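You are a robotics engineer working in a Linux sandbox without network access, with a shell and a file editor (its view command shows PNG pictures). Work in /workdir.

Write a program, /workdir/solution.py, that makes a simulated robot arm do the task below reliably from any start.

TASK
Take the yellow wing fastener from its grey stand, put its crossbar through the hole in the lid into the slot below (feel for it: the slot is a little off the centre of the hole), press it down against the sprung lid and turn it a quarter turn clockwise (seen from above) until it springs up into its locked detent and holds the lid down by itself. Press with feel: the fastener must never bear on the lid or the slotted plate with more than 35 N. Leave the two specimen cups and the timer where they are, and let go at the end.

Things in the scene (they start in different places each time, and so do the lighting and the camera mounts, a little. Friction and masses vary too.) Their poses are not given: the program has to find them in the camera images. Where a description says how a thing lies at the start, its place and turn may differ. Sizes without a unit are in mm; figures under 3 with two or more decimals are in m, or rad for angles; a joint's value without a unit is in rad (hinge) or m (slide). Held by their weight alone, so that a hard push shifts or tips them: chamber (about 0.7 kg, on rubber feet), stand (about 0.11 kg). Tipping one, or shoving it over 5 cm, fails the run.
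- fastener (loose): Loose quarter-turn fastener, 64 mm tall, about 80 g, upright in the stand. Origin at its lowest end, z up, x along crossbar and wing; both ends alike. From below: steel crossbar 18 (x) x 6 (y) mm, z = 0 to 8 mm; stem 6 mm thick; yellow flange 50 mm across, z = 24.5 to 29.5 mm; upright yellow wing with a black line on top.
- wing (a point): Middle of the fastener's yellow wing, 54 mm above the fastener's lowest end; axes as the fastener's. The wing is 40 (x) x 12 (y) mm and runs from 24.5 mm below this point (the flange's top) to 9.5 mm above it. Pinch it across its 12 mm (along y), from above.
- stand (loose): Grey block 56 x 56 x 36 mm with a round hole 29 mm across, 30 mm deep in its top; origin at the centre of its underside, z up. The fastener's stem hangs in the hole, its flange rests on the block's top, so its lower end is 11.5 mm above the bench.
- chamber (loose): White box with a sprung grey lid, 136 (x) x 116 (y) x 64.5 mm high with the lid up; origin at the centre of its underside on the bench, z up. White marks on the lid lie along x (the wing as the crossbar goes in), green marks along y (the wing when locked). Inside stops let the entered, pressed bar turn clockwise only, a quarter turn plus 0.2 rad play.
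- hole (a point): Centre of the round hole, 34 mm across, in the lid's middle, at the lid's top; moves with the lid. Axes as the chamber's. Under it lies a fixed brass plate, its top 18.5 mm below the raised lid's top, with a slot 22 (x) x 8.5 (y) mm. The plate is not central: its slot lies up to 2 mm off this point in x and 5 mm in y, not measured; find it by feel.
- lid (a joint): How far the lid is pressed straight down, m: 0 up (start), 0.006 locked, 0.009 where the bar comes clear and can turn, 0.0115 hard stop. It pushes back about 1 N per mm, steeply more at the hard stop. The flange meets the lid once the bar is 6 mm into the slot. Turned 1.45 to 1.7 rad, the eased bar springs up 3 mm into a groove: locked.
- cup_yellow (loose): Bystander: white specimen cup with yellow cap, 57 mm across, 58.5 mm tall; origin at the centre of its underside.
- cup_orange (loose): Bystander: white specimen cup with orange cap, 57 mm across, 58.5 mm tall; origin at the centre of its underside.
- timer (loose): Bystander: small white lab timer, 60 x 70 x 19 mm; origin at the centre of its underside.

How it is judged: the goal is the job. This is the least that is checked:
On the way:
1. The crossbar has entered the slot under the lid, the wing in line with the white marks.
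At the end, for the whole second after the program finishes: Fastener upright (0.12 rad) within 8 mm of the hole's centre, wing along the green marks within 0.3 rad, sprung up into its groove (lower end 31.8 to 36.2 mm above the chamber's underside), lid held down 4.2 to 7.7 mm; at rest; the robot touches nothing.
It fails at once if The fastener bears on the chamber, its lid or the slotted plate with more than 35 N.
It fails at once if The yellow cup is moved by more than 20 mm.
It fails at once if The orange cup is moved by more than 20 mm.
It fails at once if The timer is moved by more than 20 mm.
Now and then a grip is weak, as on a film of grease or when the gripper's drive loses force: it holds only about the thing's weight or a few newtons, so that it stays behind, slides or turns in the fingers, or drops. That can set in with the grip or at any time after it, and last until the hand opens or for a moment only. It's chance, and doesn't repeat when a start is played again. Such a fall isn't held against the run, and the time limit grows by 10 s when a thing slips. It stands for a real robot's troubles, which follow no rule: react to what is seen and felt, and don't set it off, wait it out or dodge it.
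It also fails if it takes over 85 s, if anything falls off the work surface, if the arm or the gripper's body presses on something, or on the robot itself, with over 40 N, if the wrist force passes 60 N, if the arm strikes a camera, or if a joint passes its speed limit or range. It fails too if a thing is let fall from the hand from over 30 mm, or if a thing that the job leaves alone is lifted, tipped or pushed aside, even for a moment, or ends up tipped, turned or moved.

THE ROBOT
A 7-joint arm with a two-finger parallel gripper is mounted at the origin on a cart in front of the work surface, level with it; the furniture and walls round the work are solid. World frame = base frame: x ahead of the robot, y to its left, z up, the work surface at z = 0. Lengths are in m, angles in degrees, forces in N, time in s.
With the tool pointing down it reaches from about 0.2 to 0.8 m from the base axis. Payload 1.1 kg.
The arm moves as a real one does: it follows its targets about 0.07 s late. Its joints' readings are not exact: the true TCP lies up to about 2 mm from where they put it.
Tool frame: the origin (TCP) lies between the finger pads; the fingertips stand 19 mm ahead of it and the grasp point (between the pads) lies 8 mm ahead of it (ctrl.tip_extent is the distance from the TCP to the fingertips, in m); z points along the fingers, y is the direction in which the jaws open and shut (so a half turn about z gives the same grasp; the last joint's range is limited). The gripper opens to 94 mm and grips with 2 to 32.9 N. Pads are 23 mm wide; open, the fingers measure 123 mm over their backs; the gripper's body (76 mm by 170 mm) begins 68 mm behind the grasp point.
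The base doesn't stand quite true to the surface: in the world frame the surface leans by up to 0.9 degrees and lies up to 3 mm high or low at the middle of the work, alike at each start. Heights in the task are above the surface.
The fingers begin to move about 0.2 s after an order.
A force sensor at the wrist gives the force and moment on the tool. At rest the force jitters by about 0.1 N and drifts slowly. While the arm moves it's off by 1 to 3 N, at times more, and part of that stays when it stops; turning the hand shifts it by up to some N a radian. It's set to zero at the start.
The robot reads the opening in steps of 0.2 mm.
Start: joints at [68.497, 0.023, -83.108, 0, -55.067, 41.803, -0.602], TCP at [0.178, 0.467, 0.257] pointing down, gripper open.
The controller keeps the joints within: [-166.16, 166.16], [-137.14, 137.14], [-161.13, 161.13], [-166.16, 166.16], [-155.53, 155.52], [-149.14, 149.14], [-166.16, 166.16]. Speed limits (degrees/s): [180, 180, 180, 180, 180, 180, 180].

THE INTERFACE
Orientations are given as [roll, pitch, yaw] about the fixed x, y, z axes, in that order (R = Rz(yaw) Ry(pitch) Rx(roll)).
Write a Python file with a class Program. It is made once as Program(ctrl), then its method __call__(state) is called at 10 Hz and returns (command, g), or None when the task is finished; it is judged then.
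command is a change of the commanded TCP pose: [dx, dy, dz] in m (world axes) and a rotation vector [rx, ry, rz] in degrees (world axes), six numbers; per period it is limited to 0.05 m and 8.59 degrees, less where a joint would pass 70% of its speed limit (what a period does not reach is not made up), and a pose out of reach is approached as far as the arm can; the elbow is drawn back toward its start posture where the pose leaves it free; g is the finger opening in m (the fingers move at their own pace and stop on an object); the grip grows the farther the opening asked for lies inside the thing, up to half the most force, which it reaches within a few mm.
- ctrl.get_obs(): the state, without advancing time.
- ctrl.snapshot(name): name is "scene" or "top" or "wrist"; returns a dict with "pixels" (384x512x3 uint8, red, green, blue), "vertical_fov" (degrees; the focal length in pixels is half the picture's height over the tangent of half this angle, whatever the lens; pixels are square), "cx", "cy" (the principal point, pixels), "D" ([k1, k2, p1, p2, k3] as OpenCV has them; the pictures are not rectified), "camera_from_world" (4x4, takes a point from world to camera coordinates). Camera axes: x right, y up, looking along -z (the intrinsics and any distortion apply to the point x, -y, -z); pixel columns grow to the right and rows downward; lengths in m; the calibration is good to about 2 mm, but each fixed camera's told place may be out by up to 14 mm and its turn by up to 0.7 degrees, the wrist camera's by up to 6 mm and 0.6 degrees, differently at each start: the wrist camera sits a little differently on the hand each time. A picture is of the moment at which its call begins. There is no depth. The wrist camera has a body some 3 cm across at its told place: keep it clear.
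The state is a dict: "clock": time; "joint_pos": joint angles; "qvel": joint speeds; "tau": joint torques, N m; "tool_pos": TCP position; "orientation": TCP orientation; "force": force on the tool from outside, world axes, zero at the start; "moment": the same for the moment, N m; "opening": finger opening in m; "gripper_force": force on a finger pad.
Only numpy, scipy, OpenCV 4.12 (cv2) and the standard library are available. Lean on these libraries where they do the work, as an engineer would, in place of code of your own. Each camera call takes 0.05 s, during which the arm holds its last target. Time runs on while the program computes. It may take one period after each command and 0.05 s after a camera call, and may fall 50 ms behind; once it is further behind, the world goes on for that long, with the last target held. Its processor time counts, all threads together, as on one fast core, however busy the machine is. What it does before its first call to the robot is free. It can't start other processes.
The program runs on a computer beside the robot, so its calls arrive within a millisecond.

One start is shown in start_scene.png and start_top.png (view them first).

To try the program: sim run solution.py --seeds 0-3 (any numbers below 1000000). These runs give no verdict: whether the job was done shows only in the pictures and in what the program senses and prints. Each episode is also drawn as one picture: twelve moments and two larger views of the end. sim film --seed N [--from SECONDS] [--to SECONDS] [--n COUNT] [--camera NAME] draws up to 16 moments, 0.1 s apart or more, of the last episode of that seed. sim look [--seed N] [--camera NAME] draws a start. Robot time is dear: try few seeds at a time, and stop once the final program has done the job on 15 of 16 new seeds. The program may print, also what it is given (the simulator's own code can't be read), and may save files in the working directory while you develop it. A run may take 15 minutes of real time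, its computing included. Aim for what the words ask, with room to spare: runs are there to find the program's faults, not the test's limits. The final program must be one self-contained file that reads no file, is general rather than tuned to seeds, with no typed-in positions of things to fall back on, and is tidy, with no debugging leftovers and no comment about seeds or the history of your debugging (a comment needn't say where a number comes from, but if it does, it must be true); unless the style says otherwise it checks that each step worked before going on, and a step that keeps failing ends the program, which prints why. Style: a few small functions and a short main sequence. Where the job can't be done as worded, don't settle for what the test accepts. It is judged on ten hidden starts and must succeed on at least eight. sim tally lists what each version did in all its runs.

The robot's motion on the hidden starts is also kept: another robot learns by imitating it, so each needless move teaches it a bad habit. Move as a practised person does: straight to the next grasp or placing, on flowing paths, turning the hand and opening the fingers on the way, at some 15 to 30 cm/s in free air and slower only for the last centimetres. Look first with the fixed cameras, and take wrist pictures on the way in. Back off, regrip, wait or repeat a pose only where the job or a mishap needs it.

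View /workdir/start_scene.png

View /workdir/start_top.png

```bash
cd /workdir; ls -la; sim --help; sim run --help; sim look --help; sim film --help; nproc; python3 -c "import matplotlib, PIL"
```

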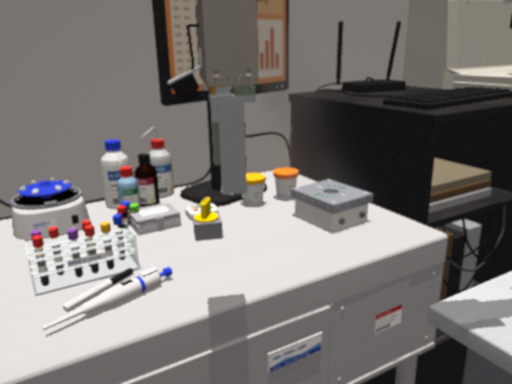

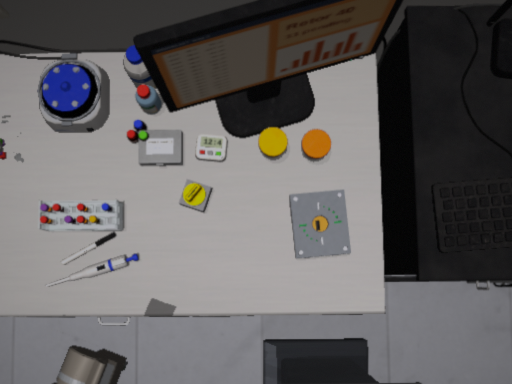

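```text
total 456
drwxr-xr-x  3 agent agent   4096 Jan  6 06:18 .
drwxr-xr-x 23 root  root    4096 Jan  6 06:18 ..
drwxr-xr-x  2 agent agent   4096 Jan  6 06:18 pics
-rw-r--r--  1 agent agent 242171 Jan  1  1970 start_scene.png
-rw-r--r--  1 agent agent 204885 Jan  1  1970 start_top.png
usage: sim [-h] {run,look,film,tally} ...

positional arguments:
  {run,look,film,tally}

options:
  -h, --help            show this help message and exit
usage: sim run [-h] [--seeds SEEDS] [--film] program

positional arguments:
  program

options:
  -h, --help     show this help message and exit
  --seeds SEEDS
  --film
usage: sim look [-h] [--seed SEED] [--camera CAMERA]

options:
  -h, --help       show this help message and exit
  --seed SEED
  --camera CAMERA
usage: sim film [-h] [--seed SEED] [--from START] [--to STOP] [--n N]
                [--camera CAMERA]

options:
  -h, --help       show this help message and exit
  --seed SEED
  --from START
  --to STOP
  --n N
  --camera CAMERA
4
Traceback (most recent call last):
  File "<string>", line 1, in <module>
    import matplotlib, PIL
ModuleNotFoundError: No module named 'matplotlib'
```

```bash
cd /workdir; for s in 1 2; do sim look --seed $s; done; sim look --seed 1 --camera wrist; ls pics
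mkdir -p dev; cat > dev/snap.py <<'E'
import numpy as np, pickle, time, os
class Program:
    def __init__(s, ctrl):
        s.c=ctrl
    def __call__(s, st):
        d={n:s.c.snapshot(n) for n in ('top','scene','wrist')}
        d['st']=st
        n=len([f for f in os.listdir('/workdir/dev') if f.startswith('s_')])
        pickle.dump(d,open('/workdir/dev/s_%d.pkl'%n,'wb'))
        if n==0:
            print(st, s.c.tip_extent)
            for k in ('top','scene','wrist'): print(k,{a:b for a,b in d[k].items() if a!='pixels'}, np.linalg.inv(d[k]['camera_from_world']))
        return None
E
time sim run dev/snap.py --seeds 0; ls dev pics
```

```text
picture: /workdir/pics/look_1.png
picture: /workdir/pics/look_2.png
picture: /workdir/pics/look_3.png
look_1.png
look_2.png
look_3.png
seed 0: ran (1.45 s)
  peaks (forces smoothed over 0.04 s; joint_speed as a share of its limit): {'wrist_N': 0.02, 'joint_speed': 0.0}
  printed:
    {'clock': 0.0, 'joint_pos': array([ 6.84969999e+01,  5.53938579e-02, -8.31646259e+01,  5.84578438e-03,
           -5.50797352e+01,  4.18016693e+01, -6.00298842e-01]), 'qvel': array([-0.13192406, -0.05198681, -0.12639198, -0.00417905,  0.1202969 ,
            0.21315566, -0.0051856 ]), 'tau': array([-2.35779512e-01, -2.01247576e+01,  2.05663997e+01, -4.72138170e-01,
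            1.37601019e+00, -1.60839516e-02,  8.07135061e-03]), 'tool_pos': array([0.17818761, 0.46674133, 0.25669355]), 'orientation': array([ 1.79993133e+02, -1.01357864e-01, -1.10902000e+02]), 'force': array([0., 0., 0.]), 'moment': array([-0.00253442, -0.00163936, -0.00381217]), 'gripper_force': 0.0, 'opening': 0.09405} 0.019
    top {'vertical_fov': 33.83306555940777, 'cx': 249.7189397187971, 'cy': 198.99323648023525, 'D': array([-0.06147226,  0.        ,  0.        ,  0.        ,  0.        ]), 'camera_from_world': array([[-0.00298924, -0.9999853 ,  0.00452331,  0.22804411],
           [ 0.99510914, -0.00252799,  0.09874919, -0.55572228],
           [-0.09873631,  0.00479637,  0.99510207, -1.33010555],
           [ 0.        ,  0.        ,  0.        ,  1.        ]])} [[-0.00298924  0.99510914 -0.09873631  0.42235629]
     [-0.9999853  -0.00252799  0.00479637  0.23301558]
     [ 0.00452331  0.09874919  0.99510207  1.3774364 ]
     [ 0.          0.          0.          1.        ]]
    scene {'vertical_fov': 46.822148192288395, 'cx': 253.9510287909637, 'cy': 187.97467120220765, 'D': array([0.02103883, 0.        , 0.        , 0.        , 0.        ]), 'camera_from_world': array([[-0.52567646, -0.85046995, -0.01910806,  0.43078154],
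           [ 0.26593036, -0.18562517,  0.94595155, -0.16094937],
           [-0.80805031,  0.49218305,  0.32374456, -0.62164248],
           [ 0.        ,  0.        ,  0.        ,  1.        ]])} [[-0.52567646  0.26593036 -0.80805031 -0.23306536]
     [-0.85046995 -0.18562517  0.49218305  0.64245239]
     [-0.01910806  0.94595155  0.32374456  0.36173508]
     [ 0.          0.          0.          1.        ]]
    wrist {'vertical_fov': 55.92892854879702, 'cx': 256.9396977122855, 'cy': 190.06791719451905, 'D': array([-0.08669592,  0.        ,  0.        ,  0.        ,  0.        ]), 'camera_from_world': array([[ 9.33718727e-01, -3.58007332e-01,  2.98323264e-04,
            -7.27010965e-03],
           [ 3.42474899e-01,  8.92965192e-01, -2.92102907e-01,
            -4.40587790e-01],
           [ 1.04308590e-01,  2.72844123e-01,  9.56386848e-01,
            -5.41902387e-01],
           [ 0.00000000e+00,  0.00000000e+00,  0.00000000e+00,
             1.00000000e+00]])} [[ 9.33718727e-01  3.42474899e-01  1.04308590e-01  2.14203571e-01]
     [-3.58007332e-01  8.92965192e-01  2.72844123e-01  5.38681689e-01]
     [ 2.98323264e-04 -2.92102907e-01  9.56386848e-01  3.89573511e-01]
     [ 0.00000000e+00  0.00000000e+00  0.00000000e+00  1.00000000e+00]]
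1 run
dev:
s_0.pkl
snap.py

pics:
look_1.png
look_2.png
look_3.png

real	0m7.588s
user	0m0.046s
sys	0m0.008s
```

View /workdir/pics/look_1.png

View /workdir/pics/look_2.png

View /workdir/pics/look_3.png

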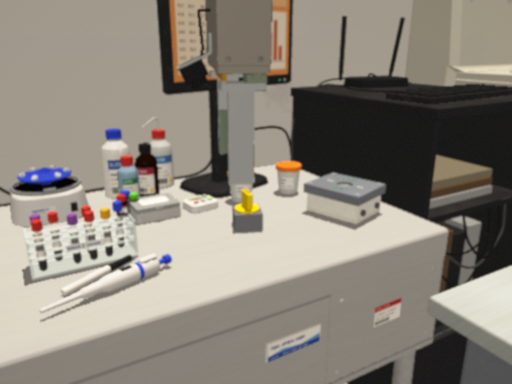

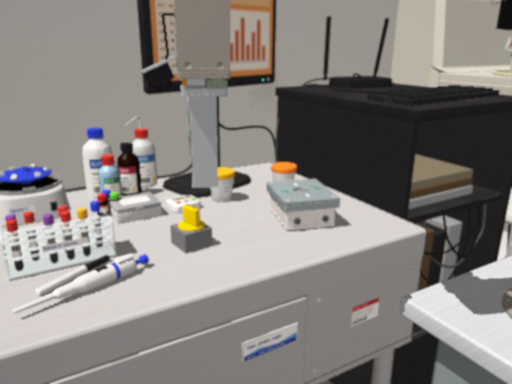

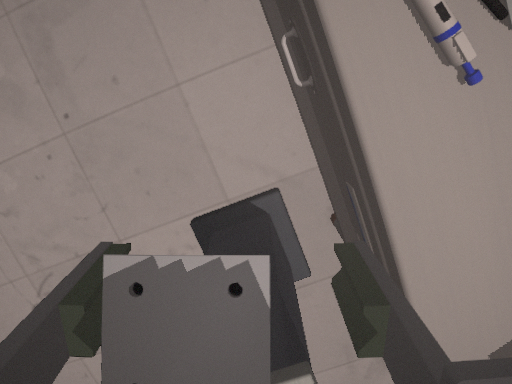

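```bash
cd /workdir; sim run dev/snap.py --seeds 1-11 | tail -3; cat > dev/m.py <<'E'
import pickle,cv2,numpy as np
ims=[]
for i in range(12):
    d=pickle.load(open(f'dev/s_{i}.pkl','rb'))
    ims.append(cv2.resize(d['top']['pixels'][100:300,130:400,::-1],None,fx=2,fy=2,interpolation=cv2.INTER_CUBIC))
    print(i,np.linalg.inv(d['top']['camera_from_world'])[:3,3].round(3),d['top']['vertical_fov'],d['wrist']['vertical_fov'],np.linalg.inv(d['wrist']['camera_from_world'])[:3,3].round(4),d['st']['tool_pos'].round(4))
cv2.imwrite('dev/m.png',np.vstack([np.hstack(ims[i:i+3]) for i in range(0,12,3)]))
E
python3 dev/m.py
```

View /workdir/dev/m.png

```text
seed 11: ran (1.45 s)
  peaks (forces smoothed over 0.04 s; joint_speed as a share of its limit): {'wrist_N': 0.02, 'joint_speed': 0.0}
11 run
0 [0.422 0.233 1.377] 33.83306555940777 55.92892854879702 [0.2142 0.5387 0.3896] [0.1782 0.4667 0.2567]
1 [0.406 0.214 1.405] 33.83306555940777 55.92892854879702 [0.2142 0.5387 0.3896] [0.1782 0.4667 0.2567]
2 [0.412 0.225 1.367] 33.83306555940777 55.92892854879702 [0.2142 0.5387 0.3896] [0.1782 0.4667 0.2567]
3 [0.42  0.214 1.398] 33.83306555940777 55.92892854879702 [0.2142 0.5387 0.3896] [0.1782 0.4667 0.2567]
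4 [0.416 0.222 1.36 ] 33.83306555940777 55.92892854879702 [0.2142 0.5387 0.3896] [0.1782 0.4667 0.2567]
5 [0.393 0.221 1.393] 33.83306555940777 55.92892854879702 [0.2142 0.5387 0.3896] [0.1782 0.4667 0.2567]
6 [0.398 0.204 1.399] 33.83306555940777 55.92892854879702 [0.2142 0.5387 0.3896] [0.1782 0.4667 0.2567]
7 [0.411 0.23  1.366] 33.83306555940777 55.92892854879702 [0.2142 0.5387 0.3896] [0.1782 0.4667 0.2567]
8 [0.392 0.224 1.392] 33.83306555940777 55.92892854879702 [0.2142 0.5387 0.3896] [0.1782 0.4667 0.2567]
9 [0.396 0.221 1.395] 33.83306555940777 55.92892854879702 [0.2142 0.5387 0.3896] [0.1782 0.4667 0.2567]
10 [0.407 0.213 1.399] 33.83306555940777 55.92892854879702 [0.2142 0.5387 0.3896] [0.1782 0.4667 0.2567]
11 [0.389 0.219 1.368] 33.83306555940777 55.92892854879702 [0.2142 0.5387 0.3896] [0.1782 0.4667 0.2567]
```

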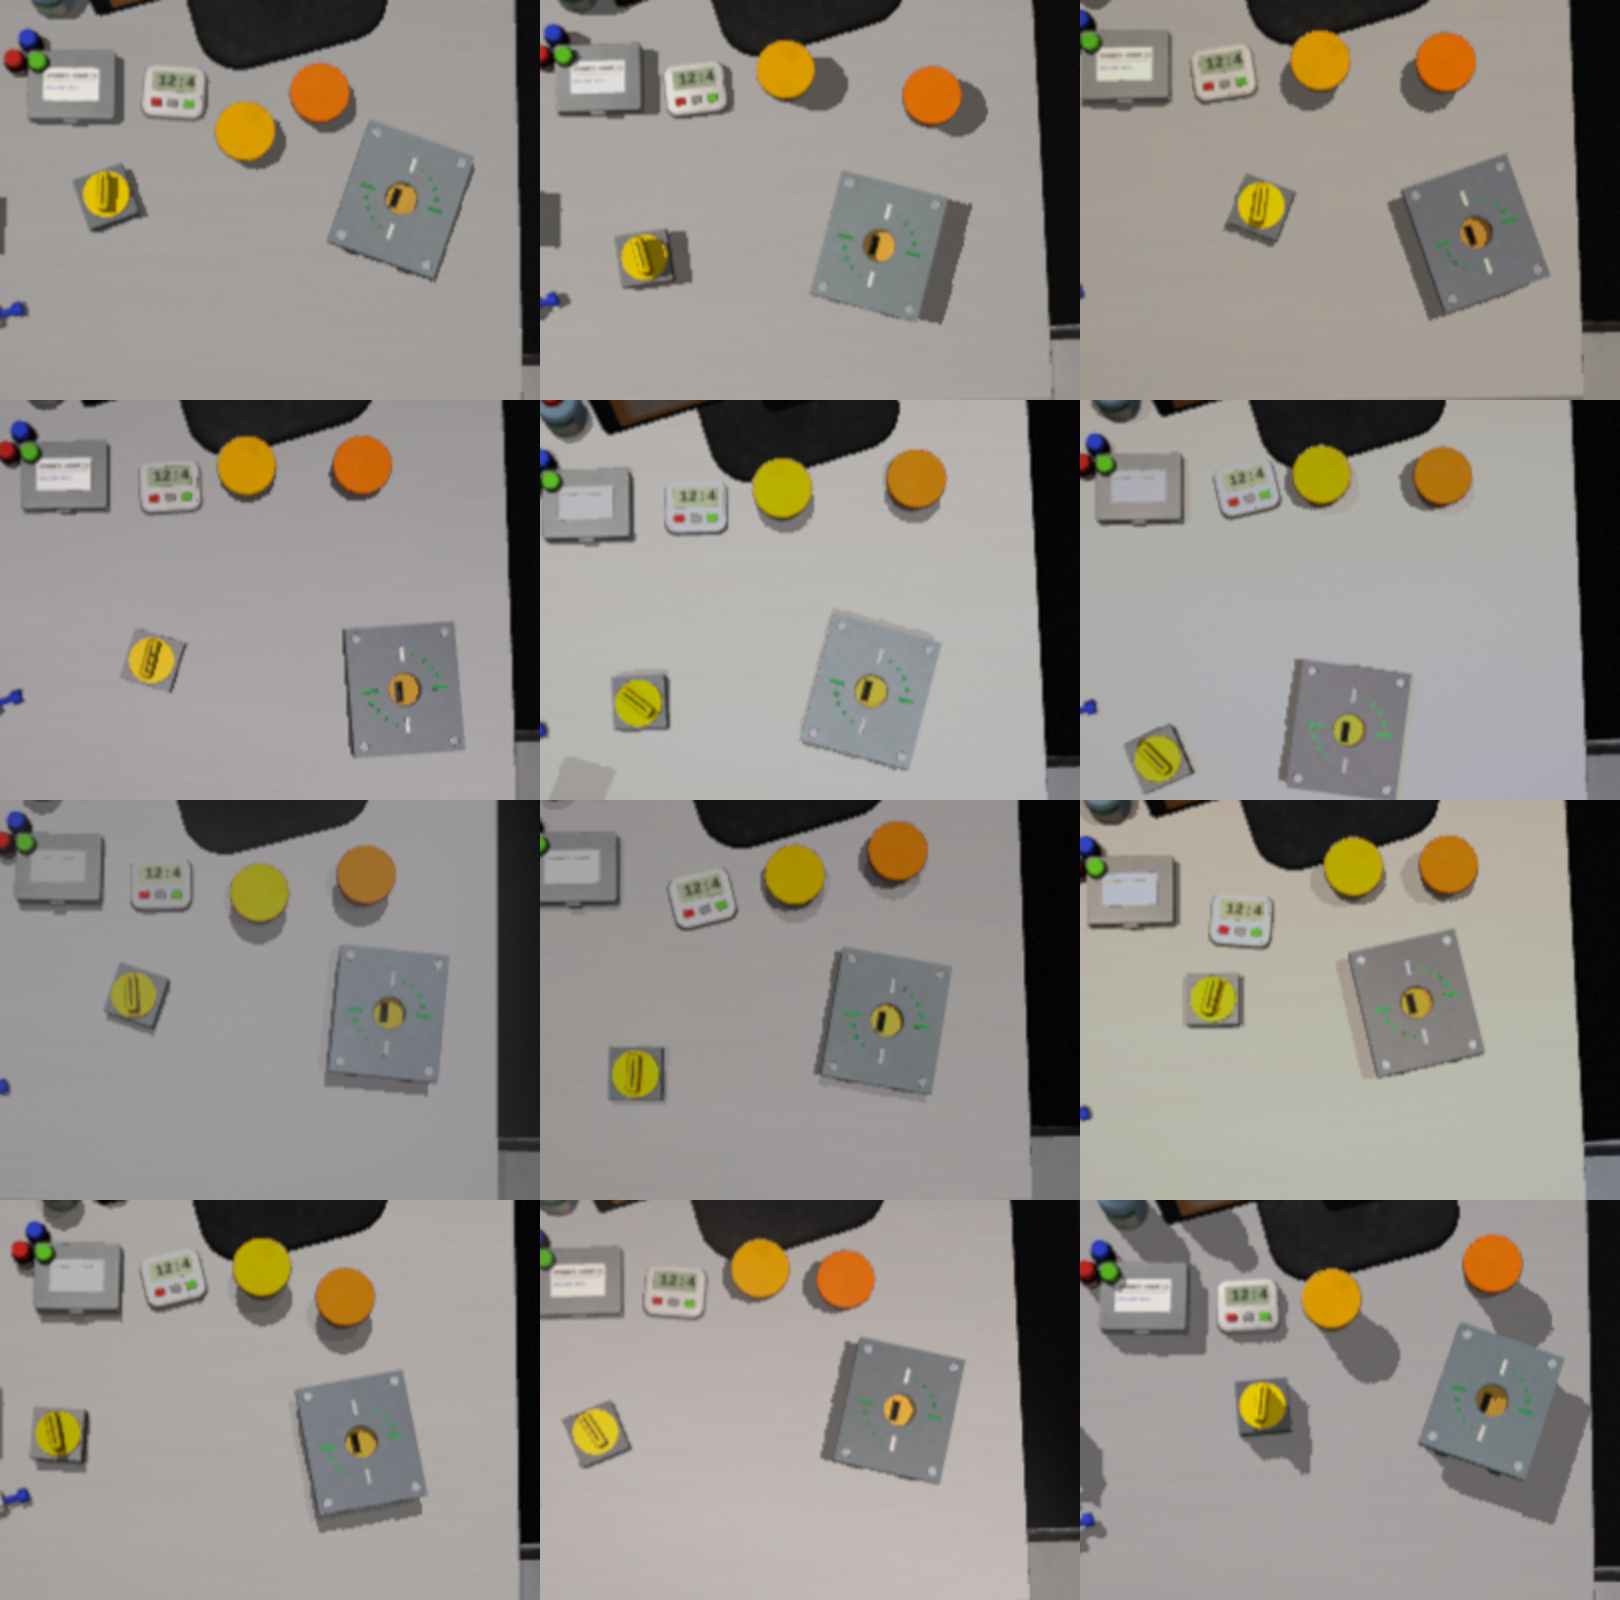

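```bash
cd /workdir; cat > dev/m2.py <<'E'
import pickle,cv2,numpy as np
d=pickle.load(open(f'dev/s_0.pkl','rb'))
cv2.imwrite('dev/m.png',np.vstack([cv2.resize(d[k]['pixels'][:,:,::-1],None,fx=2,fy=2,interpolation=cv2.INTER_CUBIC) for k in ('top','scene')]))
E
python3 dev/m2.py
```

View /workdir/dev/m.png

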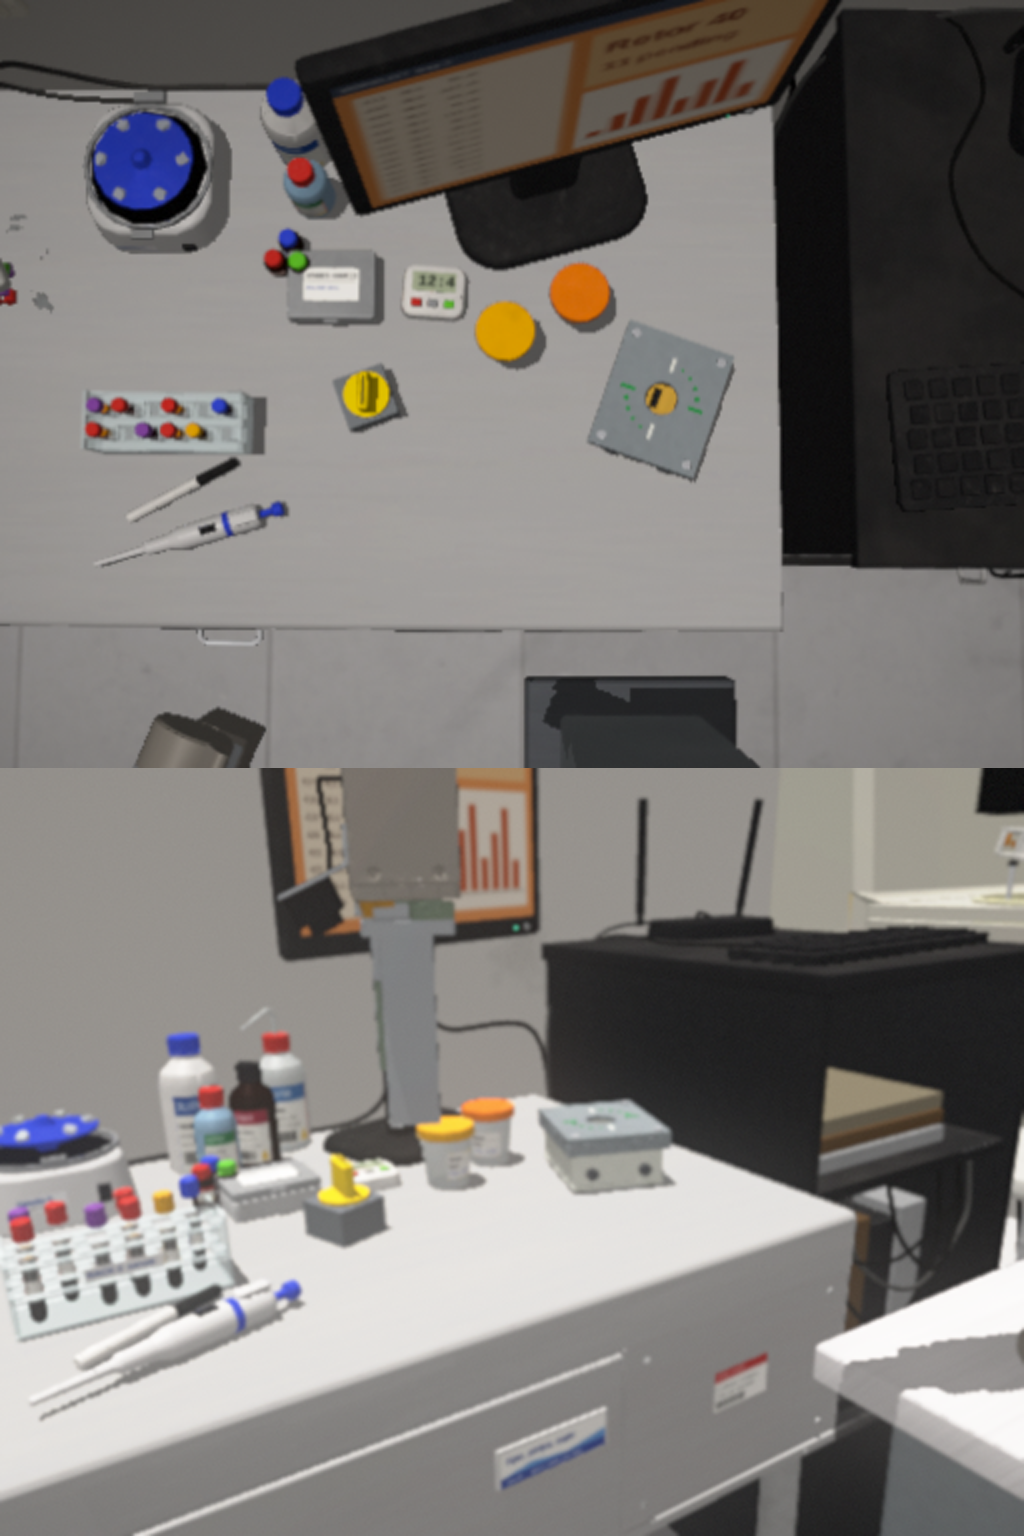

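```bash
cd /workdir; cat > dev/geo.py <<'E'
import pickle,cv2,numpy as np
def K(s):
    f=192/np.tan(np.radians(s['vertical_fov'])/2); return np.array([[f,0,s['cx']],[0,f,s['cy']],[0,0,1]])
def ray(s,px):
    n=cv2.undistortPoints(np.array([[px]],float),K(s),s['D'])[0,0]
    W=np.linalg.inv(s['camera_from_world']); v=W[:3,:3]@[n[0],-n[1],-1]; return W[:3,3],v/np.linalg.norm(v)
def tri(*r):
    A=sum(np.eye(3)-np.outer(v,v) for o,v in r); b=sum((np.eye(3)-np.outer(v,v))@o for o,v in r); return np.linalg.solve(A,b)
def onz(s,px,z):
    o,v=ray(s,px); return o+v*(z-o[2])/v[2]
if __name__=='__main__':
    d=pickle.load(open(f'dev/s_0.pkl','rb'))
    for n,a,b in [('cab front',(858,566),(825,978)),('cab back',(841,12),(545,945)),('mon L',(358,213),(283,958)),('mon R',(785,103),(538,932)),('bench',(782,628),(853,1215)),('hole',(661,398),(600,1118))]:
        print(n,tri(ray(d['top'],(a[0]/2,a[1]/2)),ray(d['scene'],(b[0]/2,(b[1]-768)/2))).round(3))
    for i in range(12):
        s=pickle.load(open(f'dev/s_{i}.pkl','rb'))['top']
        hsv=cv2.cvtColor(s['pixels'],cv2.COLOR_RGB2HSV)
        m=cv2.inRange(hsv,(12,130,60),(40,255,255))
        n,l,st,c=cv2.connectedComponentsWithStats(m)
        print(i,[(st[k,4],onz(s,c[k],.05)[:2].round(3).tolist(),int(np.median(hsv[l==k][:,0]))) for k in range(1,n) if st[k,4]>60 and c[k][1]>110])
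E
python3 dev/geo.py
```

```text
cab front [ 0.377 -0.104  0.221]
cab back [ 0.908 -0.113  0.211]
mon L [0.702 0.351 0.249]
mon R [ 0.809 -0.043  0.242]
bench [ 0.302 -0.086 -0.009]
hole [0.548 0.051 0.057]
0 [(np.int32(679), [0.667, 0.141], 15), (np.int32(706), [0.626, 0.221], 22), (np.int32(432), [0.559, 0.368], 25), (np.int32(164), [0.554, 0.056], 20)]
1 [(np.int32(708), [0.683, 0.206], 21), (np.int32(660), [0.649, 0.047], 15), (np.int32(423), [0.483, 0.364], 25), (np.int32(154), [0.487, 0.11], 19)]
2 [(np.int32(735), [0.658, 0.217], 21), (np.int32(692), [0.653, 0.084], 15), (np.int32(437), [0.506, 0.281], 26), (np.int32(166), [0.473, 0.058], 18)]
3 [(np.int32(710), [0.676, 0.199], 21), (np.int32(648), [0.675, 0.074], 14), (np.int32(407), [0.467, 0.303], 24), (np.int32(157), [0.433, 0.032], 20)]
4 [(np.int32(682), [0.67, 0.059], 19), (np.int32(717), [0.666, 0.201], 28), (np.int32(160), [0.449, 0.116], 27), (np.int32(425), [0.446, 0.358], 30)]
5 [(np.int32(690), [0.675, 0.206], 28), (np.int32(655), [0.67, 0.075], 19), (np.int32(159), [0.399, 0.183], 30), (np.int32(412), [0.374, 0.386], 30)]
6 [(np.int32(644), [0.666, 0.068], 17), (np.int32(648), [0.643, 0.184], 29), (np.int32(378), [0.528, 0.316], 29), (np.int32(94), [0.515, 0.036], 25)]
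7 [(np.int32(700), [0.685, 0.064], 17), (np.int32(706), [0.659, 0.174], 25), (np.int32(161), [0.505, 0.078], 26), (np.int32(439), [0.451, 0.341], 29)]
8 [(np.int32(713), [0.687, 0.158], 27), (np.int32(673), [0.686, 0.054], 18), (np.int32(409), [0.548, 0.313], 30), (np.int32(165), [0.537, 0.095], 23)]
9 [(np.int32(694), [0.693, 0.211], 27), (np.int32(664), [0.66, 0.12], 18), (np.int32(403), [0.511, 0.428], 28), (np.int32(152), [0.503, 0.103], 23)]
10 [(np.int32(693), [0.675, 0.214], 21), (np.int32(621), [0.659, 0.122], 14), (np.int32(161), [0.516, 0.069], 19), (np.int32(408), [0.502, 0.395], 26)]
11 [(np.int32(670), [0.689, 0.034], 15), (np.int32(727), [0.649, 0.206], 21), (np.int32(440), [0.534, 0.277], 26), (np.int32(151), [0.543, 0.034], 20)]
```

```bash
cd /workdir; cat > dev/fly.py <<'E'
import numpy as np, pickle, os, cv2
from scipy.spatial.transform import Rotation as Rot
def K(s):
    f=192/np.tan(np.radians(s['vertical_fov'])/2); return np.array([[f,0,s['cx']],[0,f,s['cy']],[0,0,1]])
def onz(s,px,z):
    n=cv2.undistortPoints(np.array([[px]],float),K(s),s['D'])[0,0]
    W=np.linalg.inv(s['camera_from_world']); v=W[:3,:3]@[n[0],-n[1],-1]; o=W[:3,3]; return o+v*(z-o[2])/v[2]
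class Program:
    def __init__(s, ctrl):
        s.c=ctrl; s.g=s.main(); s.log=[]
    def __call__(s, st):
        s.st=st
        return next(s.g,None)
    def go(s,p,yaw,T,g):
        p0=s.p.copy(); y0=s.yaw; n=int(T*10)
        for i in range(1,n+1):
            u=i/n; u=u*u*(3-2*u)
            q=p0+(np.array(p)-p0)*u; y=y0+(yaw-y0)*u
            c=np.r_[q-s.p,0,0,y-s.yaw]; s.p=q; s.yaw=y
            st=s.st; sh=None
            if i%3==0 or i==n: sh=s.c.snapshot('wrist')
            s.log.append((st,sh,q,y))
            yield c,g
    def main(s):
        t=s.c.snapshot('top'); s.p=s.st['tool_pos'].copy(); s.yaw=s.st['orientation'][2]
        hsv=cv2.cvtColor(t['pixels'],cv2.COLOR_RGB2HSV)
        n,l,st,c=cv2.connectedComponentsWithStats(cv2.inRange(hsv,(12,130,60),(40,255,255)))
        f=[onz(t,c[k],.045) for k in range(1,n) if 330<st[k,4]<500 and c[k][1]>110][0]
        h=[onz(t,c[k],.05) for k in range(1,n) if 80<st[k,4]<200 and c[k][1]>110][0]
        yield from s.go([f[0],f[1],.16],-180,2.1,.045)
        yield from s.go([f[0],f[1],.11],-180,.9,.045)
        yield from s.go([f[0],f[1],.11],-180,.3,.045)
        yield from s.go([f[0],f[1]-.03,.15],-180,.6,.045)
        yield from s.go([h[0],h[1],.14],-180,1.8,.012)
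        yield from s.go([h[0],h[1],.14],-180,.3,.012)
        n=len([f for f in os.listdir('/workdir/dev') if f.startswith('f_')])
        pickle.dump((t,s.log),open('/workdir/dev/f_%d.pkl'%n,'wb'))
        if n==0:
          for st,sh,q,y in s.log: print(round(st['clock'],2),((st['tool_pos']-q)*1000).round(1),st['orientation'].round(1),round(y,1),st['force'].round(1),st['opening'],sh is not None)
        print(s.st['joint_pos'])
E
sim run dev/fly.py --seeds 0,6 || sim run dev/fly.py --seeds 0
cat > dev/m3.py <<'E'
import pickle,cv2,numpy as np,sys
t,log=pickle.load(open(sys.argv[1],'rb'))
ims=[l[1]['pixels'][:,:,::-1] for l in log if l[1] is not None][-18:]
ims=[ims[i] for i in (1,3,4,6,8,11,12,13,14,15,16,17)]
cv2.imwrite('dev/m.png',np.vstack([np.hstack(ims[i:i+3]) for i in range(0,12,3)]))
E
python3 dev/m3.py dev/f_0.pkl
```

View /workdir/dev/m.png

```text
seed 0: ran (8.35 s)
  peaks (forces smoothed over 0.04 s; joint_speed as a share of its limit): {'wrist_N': 1.86, 'joint_speed': 0.15}
  printed:
    0.0 [-2.5  0.6  0.6] [ 1.800e+02 -1.000e-01 -1.109e+02] -111.4 [0. 0. 0.] 0.09405 False
    0.15 [-9.7  2.5  2.4] [ 1.800e+02 -1.000e-01 -1.109e+02] -112.7 [-0.   0.1 -0. ] 0.09405 False
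    0.25 [-18.6   4.4   5.3] [ 1.800e+02 -1.000e-01 -1.115e+02] -114.7 [-0.2  0.4 -0.3] 0.09405 True
    0.4 [-23.9   6.1   9.2] [ 180.     0.2 -113.3] -117.5 [-1.5  0.1  1.1] 0.071874 False
    0.5 [-29.    8.3  11.2] [ 180.     0.3 -115.6] -120.8 [-0.4  0.2  0.6] 0.052073999999999995 False
    0.6 [-33.2   9.3  11.5] [ 180.     0.2 -118.6] -124.6 [-1.2 -0.1 -0.1] 0.045936 True
    0.75 [-36.5   9.2  10.5] [ 180.     0.  -122.3] -128.8 [-2.7 -0.7  1. ] 0.044946 False
    0.85 [-41.1  10.2  10.8] [ 1.800e+02 -1.000e-01 -1.261e+02] -133.3 [ 0.3 -1.5  0.2] 0.044946 False
    0.95 [-43.4  10.7  11.2] [-1.800e+02 -1.000e-01 -1.304e+02] -138.1 [-0.7 -1.2 -1.2] 0.044946 True
    1.1 [-43.9  10.7  11.1] [-1.800e+02 -1.000e-01 -1.352e+02] -143.0 [-0.7  0.  -0.3] 0.044946 False
    1.2 [-45.6  12.4  12.6] [ 1.800e+02  1.000e-01 -1.398e+02] -147.9 [ 1.7  1.4 -0.6] 0.044946 False
    1.3 [-44.9  12.6  12.1] [ 180.     0.2 -144.7] -152.8 [-1.5 -0.5 -0.5] 0.044946 True
    1.45 [-43.5  11.   11. ] [-1.800e+02 -1.000e-01 -1.499e+02] -157.6 [-0.9 -1.7 -0.1] 0.044946 False
    1.55 [-42.6  12.   12.2] [ 179.9    0.2 -154.5] -162.1 [0.3 0.9 0.4] 0.044946 False
    1.65 [-39.7  11.   11. ] [ 1.800e+02  1.000e-01 -1.592e+02] -166.3 [1.3 0.6 1.2] 0.044946 True
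    1.8 [-36.1   8.9   9.1] [-1.800e+02 -1.000e-01 -1.638e+02] -170.1 [-1.5  0.1 -0.4] 0.044946 False
    1.9 [-32.4   9.2   9.8] [ 1.799e+02  1.000e-01 -1.676e+02] -173.4 [ 1.6 -1.   0.1] 0.044946 False
    2.0 [-27.1   7.5   7.9] [ 1.800e+02  1.000e-01 -1.713e+02] -176.2 [ 1.  -0.9 -0.1] 0.044946 True
    2.15 [-21.2   5.1   5.5] [-1.799e+02 -1.000e-01 -1.746e+02] -178.2 [-0.8  0.  -0.8] 0.044946 False
    2.25 [-14.4   4.5   5.4] [ 1.799e+02  1.000e-01 -1.769e+02] -179.5 [ 1.5 -0.8  1. ] 0.044946 False
    2.35 [-6.5  2.2  2.7] [ 180.     0.  -178.7] -180.0 [ 1.3 -1.  -0.9] 0.044946 True
    2.5 [-1.1  0.2  2.3] [-1.800e+02 -1.000e-01 -1.798e+02] -180.0 [ 0.5 -1.  -0.5] 0.044946 False
    2.6 [0.3 0.3 6.9] [180.   0. 180.] -180.0 [ 1.  -1.1 -0.2] 0.044946 False
    2.7 [ 0.8  0.6 13. ] [1.799e+02 1.000e-01 1.800e+02] -180.0 [ 0.6 -0.7 -0.5] 0.044946 True
    2.85 [ 2.7  1.8 17.5] [179.7   0.4 180. ] -180.0 [ 1.2 -1.6  0.8] 0.044946 False
    2.95 [ 1.8  1.2 17.1] [179.8   0.2 180. ] -180.0 [ 1.5 -0.7  0.6] 0.044946 False
    3.05 [ 0.8  0.5 14.9] [1.8e+02 1.0e-01 1.8e+02] -180.0 [ 1.  -1.5  0.5] 0.044946 True
    3.2 [ 0.3  0.2 12. ] [-180.   -0.  180.] -180.0 [ 0.6 -1.4  0.1] 0.044946 False
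    3.3 [ 0.6  0.5 10.1] [180.   0. 180.] -180.0 [ 0.9 -1.2 -0.3] 0.044946 False
    3.4 [0.1 0.1 5.1] [-180.   -0.  180.] -180.0 [ 0.2 -1.3  0.1] 0.044946 True
    3.55 [0.  0.1 1.3] [-1.8e+02 -1.0e-01  1.8e+02] -180.0 [ 0.6 -0.8 -0.3] 0.044946 False
    3.65 [0.3 0.3 0.9] [180.   0. 180.] -180.0 [ 0.5 -0.7 -0.3] 0.044946 False
    3.75 [0.4 0.3 0.9] [180.   0. 180.] -180.0 [ 0.6 -0.7 -0.4] 0.044946 True
    3.9 [ 0.4  2.6 -2.1] [180.   0. 180.] -180.0 [ 0.6 -0.9 -0.4] 0.044946 False
    4.0 [ 0.4  8.1 -9.5] [180.   0. 180.] -180.0 [ 0.4 -0.7 -0.3] 0.044946 False
    4.1 [  0.6  13.  -18.6] [-180.    -0.  -179.9] -180.0 [ 1.1 -0.8 -0.8] 0.044946 True
    4.25 [  0.2  12.9 -18.9] [-1.799e+02 -1.000e-01 -1.800e+02] -180.0 [ 1.2 -1.4  0. ] 0.044946 False
    4.35 [  0.1  11.  -15.1] [-1.8e+02 -1.0e-01 -1.8e+02] -180.0 [ 0.8 -1.7 -1.4] 0.044946 False
    4.45 [ 0.8  6.4 -6.7] [1.799e+02 1.000e-01 1.800e+02] -180.0 [ 1.5 -0.5 -0.7] 0.044946 True
    4.6 [1.2 4.1 0.6] [179.9   0.2 179.9] -180.0 [ 1.1 -0.6 -0.1] 0.044946 False
    4.7 [0.6 9.1 1.3] [180.   0. 180.] -180.0 [ 0.6 -1.1  0.2] 0.044946 False
    4.8 [-0.4 16.   0.8] [-179.9   -0.2 -179.9] -180.0 [ 0.3 -0.9 -0.7] 0.044946 True
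    4.95 [ 0.2 22.2  1.1] [-1.800e+02 -1.000e-01 -1.799e+02] -180.0 [ 1.3  0.  -0.3] 0.022968 False
    5.05 [ 0.3 27.8  1.3] [-1.800e+02 -1.000e-01 -1.799e+02] -180.0 [ 0.9 -1.  -0.5] 0.013266 False
    5.15 [ 0.5 31.6  1.8] [-180.    -0.  -179.9] -180.0 [-1.3 -1.5 -1.6] 0.012077999999999998 True
    5.3 [ 1.3 34.1  2.5] [ 1.8e+02  1.0e-01 -1.8e+02] -180.0 [ 2.  -0.3 -0.6] 0.012077999999999998 False
    5.4 [ 0.9 37.4  2. ] [ 180.    -0.  -179.9] -180.0 [-0.1  0.2 -1.8] 0.012077999999999998 False
    5.5 [ 0.8 38.5  2.1] [-180.    -0.  -179.9] -180.0 [-0.2 -1.7  0.1] 0.012077999999999998 True
    5.65 [ 1.5 38.1  2.6] [ 1.800e+02  1.000e-01 -1.799e+02] -180.0 [0.4 0.3 0.7] 0.012077999999999998 False
    5.75 [ 1.  39.   2.1] [ 180.     0.  -179.9] -180.0 [ 1.1 -1.7  0.7] 0.012077999999999998 False
    5.85 [ 0.9 37.1  2.1] [ 180.     0.  -179.9] -180.0 [ 1.2 -1.4 -0.5] 0.012077999999999998 True
    6.0 [ 1.3 33.7  2.3] [ 1.800e+02  1.000e-01 -1.799e+02] -180.0 [2.2 1.1 0.8] 0.012077999999999998 False
    6.1 [ 1.  31.6  1.9] [ 180.     0.  -179.9] -180.0 [ 1.3 -0.1  0.3] 0.012077999999999998 False
    6.2 [ 0.8 26.7  1.7] [ 180.     0.  -179.9] -180.0 [ 0.7 -1.3  0.4] 0.012077999999999998 True
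    6.35 [ 0.9 20.5  1.6] [ 180.    0. -180.] -180.0 [ 0.6 -0.4  0.6] 0.012077999999999998 False
    6.45 [ 0.6 15.   1.3] [ 180.    0. -180.] -180.0 [ 0.7 -0.6 -0.4] 0.012077999999999998 False
    6.55 [0.3 7.1 1. ] [180.  -0. 180.] -180.0 [-0.3 -1.9 -0.5] 0.012077999999999998 True
    6.7 [0.3 1.2 0.8] [180.    0.  179.9] -180.0 [ 1.4 -0.5  0.1] 0.012077999999999998 False
    6.8 [0.3 0.1 0.8] [180.   0. 180.] -180.0 [ 0.6 -0.7 -0.2] 0.012077999999999998 False
    6.9 [0.3 0.1 0.8] [180.   0. 180.] -180.0 [ 0.5 -0.7 -0.1] 0.012077999999999998 True
    [ 5.19558951e+00  1.20043929e+01 -8.48999422e+01  4.37073533e-03
     -4.77700264e+01  3.53207216e+01  5.21891342e+00]
seed 6: ran (8.35 s)
  peaks (forces smoothed over 0.04 s; joint_speed as a share of its limit): {'wrist_N': 1.8, 'joint_speed': 0.16}
  printed:
    [ 3.45305799e+00  5.64738688e+00 -9.16122384e+01  4.42787419e-03
     -4.98767701e+01  3.28701678e+01  3.47724698e+00]
seed 0 drawn, picture: /workdir/pics/film_14_0.png
seed 6 drawn, picture: /workdir/pics/film_14_6.png
2 run
```

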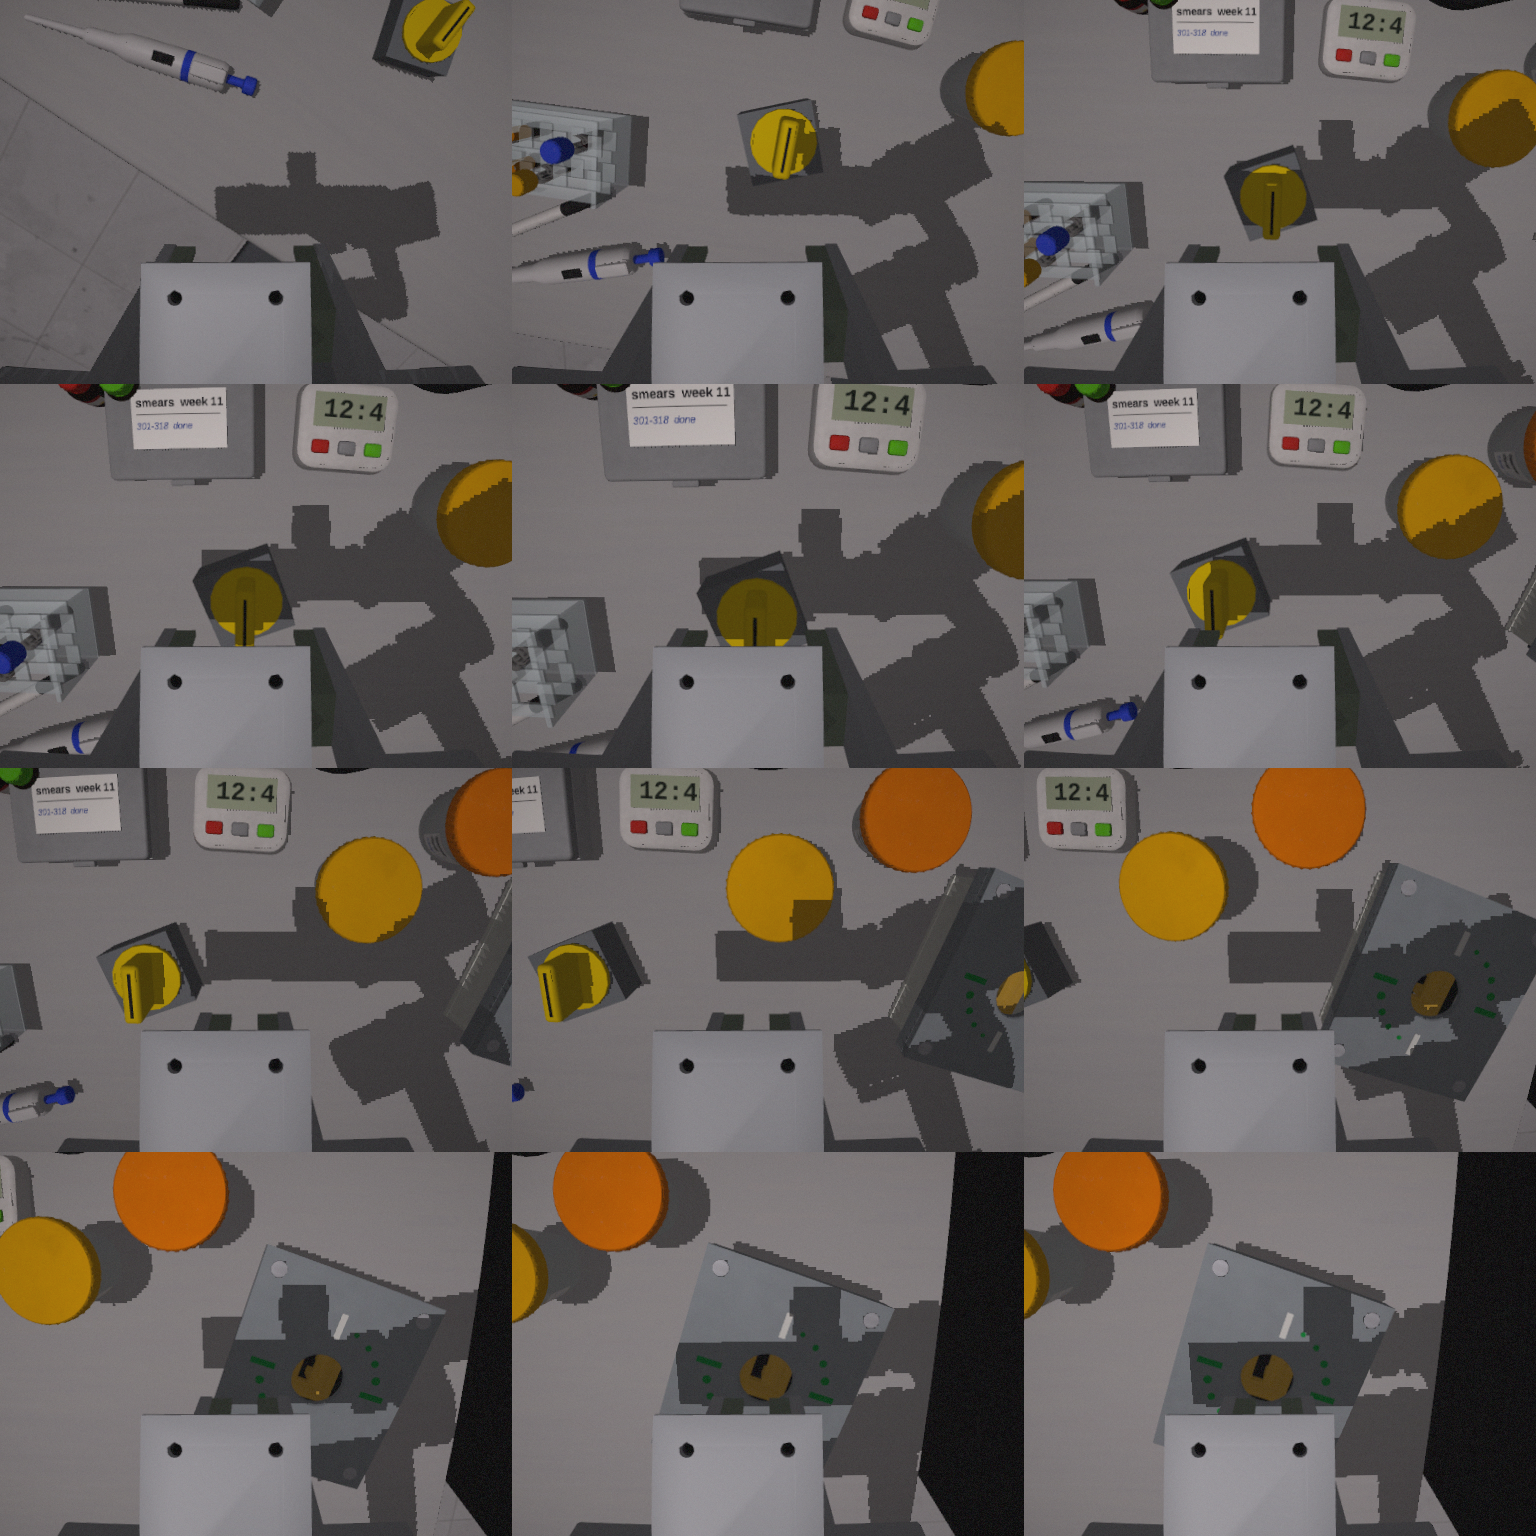

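```bash
cd /workdir; cat > dev/scr.py <<'E'
import pickle,cv2,numpy as np
def screws(img):
    g=cv2.cvtColor(img,cv2.COLOR_RGB2GRAY).astype(np.float32)
    bg=cv2.morphologyEx(g,cv2.MORPH_CLOSE,np.ones((23,23)))
    m=(g<.55*bg).astype(np.uint8); m[:240]=0
    n,l,st,c=cv2.connectedComponentsWithStats(m)
    return [(c[k].round(2),st[k,2:]) for k in range(1,n) if 80<st[k,4]<260 and abs(st[k,2]-st[k,3])<4]
if __name__=='__main__':
  ims=[]
  for i in range(12):
    s=pickle.load(open(f'dev/s_{i}.pkl','rb'))['wrist']; print(i,screws(s['pixels'])); ims.append(s['pixels'][200:,:,::-1])
  cv2.imwrite('dev/m.png',np.vstack([np.hstack(ims[i:i+3]) for i in range(0,12,3)]))
E
python3 dev/scr.py
python3 - <<'E'
s=open('/workdir/dev/fly.py').read()
a=s.index("        yield from s.go([f[0],f[1],.16]"); b=s.index("        n=len(")
s=s[:a]+'''        s.shots=[]
        x,y=h[0],h[1]
        for p,yaw,T in [([x-.02,y+.04,.19],-125,2.2),([x-.03,y,.14],-150,.7),([x-.02,y+.06,.13],-180,.8),([x-.02,y-.01,.11],-180,.7),([x-.08,y,.15],-180,.7),([x-.01,y+.03,.13],-225,.9),([x,y+.03,.17],-255,.8)]:
            yield from s.go(p,yaw,T,.03)
            for _ in range(3): yield np.zeros(6),.03
            s.shots.append((s.st,s.c.snapshot('wrist')))
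'''+s[b:]
s=s.replace("'f_'","'c_'").replace("f_%d","c_%d").replace("(t,s.log)","(t,s.log,s.shots)").replace("if n==0","if 0").replace("i%3==0 or i==n","i==n//2")
open('/workdir/dev/cal.py','w').write(s)
E
```

View /workdir/dev/m.png

```text
0 [(array([298.38, 254.11]), array([ 20,  21, 144], dtype=int32)), (array([352.01, 245.72]), array([ 25,  23, 151], dtype=int32)), (array([388.  , 244.57]), array([12, 11, 95], dtype=int32)), (array([174.35, 297.98]), array([ 14,  15, 155], dtype=int32)), (array([275.49, 297.41]), array([ 14,  15, 162], dtype=int32))]
1 [(array([167.32, 295.73]), array([ 14,  14, 141], dtype=int32)), (array([263.53, 296.64]), array([ 14,  14, 151], dtype=int32)), (array([ 71.47, 314.76]), array([14, 16, 91], dtype=int32))]
2 [(array([137.29, 288.36]), array([ 11,  13, 102], dtype=int32)), (array([234.99, 289.19]), array([ 13,  13, 141], dtype=int32))]
3 [(array([159.52, 279.35]), array([ 14,  15, 162], dtype=int32)), (array([263.45, 279.72]), array([ 14,  16, 173], dtype=int32))]
4 [(array([166.58, 254.54]), array([ 13,  14, 134], dtype=int32)), (array([259.48, 254.21]), array([ 14,  13, 131], dtype=int32)), (array([165.19, 349.35]), array([ 13,  14, 139], dtype=int32)), (array([260.43, 349.69]), array([ 13,  12, 129], dtype=int32))]
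5 [(array([171.64, 244.74]), array([ 14,  11, 137], dtype=int32)), (array([269.51, 245.14]), array([ 14,  12, 138], dtype=int32)), (array([169.86, 343.61]), array([ 13,  14, 147], dtype=int32)), (array([269.72, 344.9 ]), array([ 14,  13, 147], dtype=int32)), (array([164.26, 376.27]), array([ 19,  17, 247], dtype=int32))]
6 [(array([166.16, 288.82]), array([ 15,  16, 182], dtype=int32)), (array([273.36, 288.69]), array([ 16,  16, 193], dtype=int32))]
7 [(array([145.39, 277.32]), array([ 14,  15, 158], dtype=int32)), (array([246.36, 277.33]), array([ 14,  15, 168], dtype=int32))]
8 [(array([144.79, 285.05]), array([ 15,  15, 160], dtype=int32)), (array([245.28, 286.28]), array([ 14,  15, 166], dtype=int32))]
9 [(array([171.7 , 283.28]), array([ 14,  15, 156], dtype=int32)), (array([274.32, 283.74]), array([ 14,  15, 164], dtype=int32))]
10 [(array([146.19, 284.65]), array([ 13,  14, 132], dtype=int32)), (array([239.26, 284.21]), array([ 13,  13, 124], dtype=int32)), (array([239.81, 378.37]), array([13, 10, 86], dtype=int32))]
11 [(array([171.73, 292.3 ]), array([ 13,  13, 128], dtype=int32)), (array([265.78, 293.12]), array([ 13,  13, 137], dtype=int32))]
```

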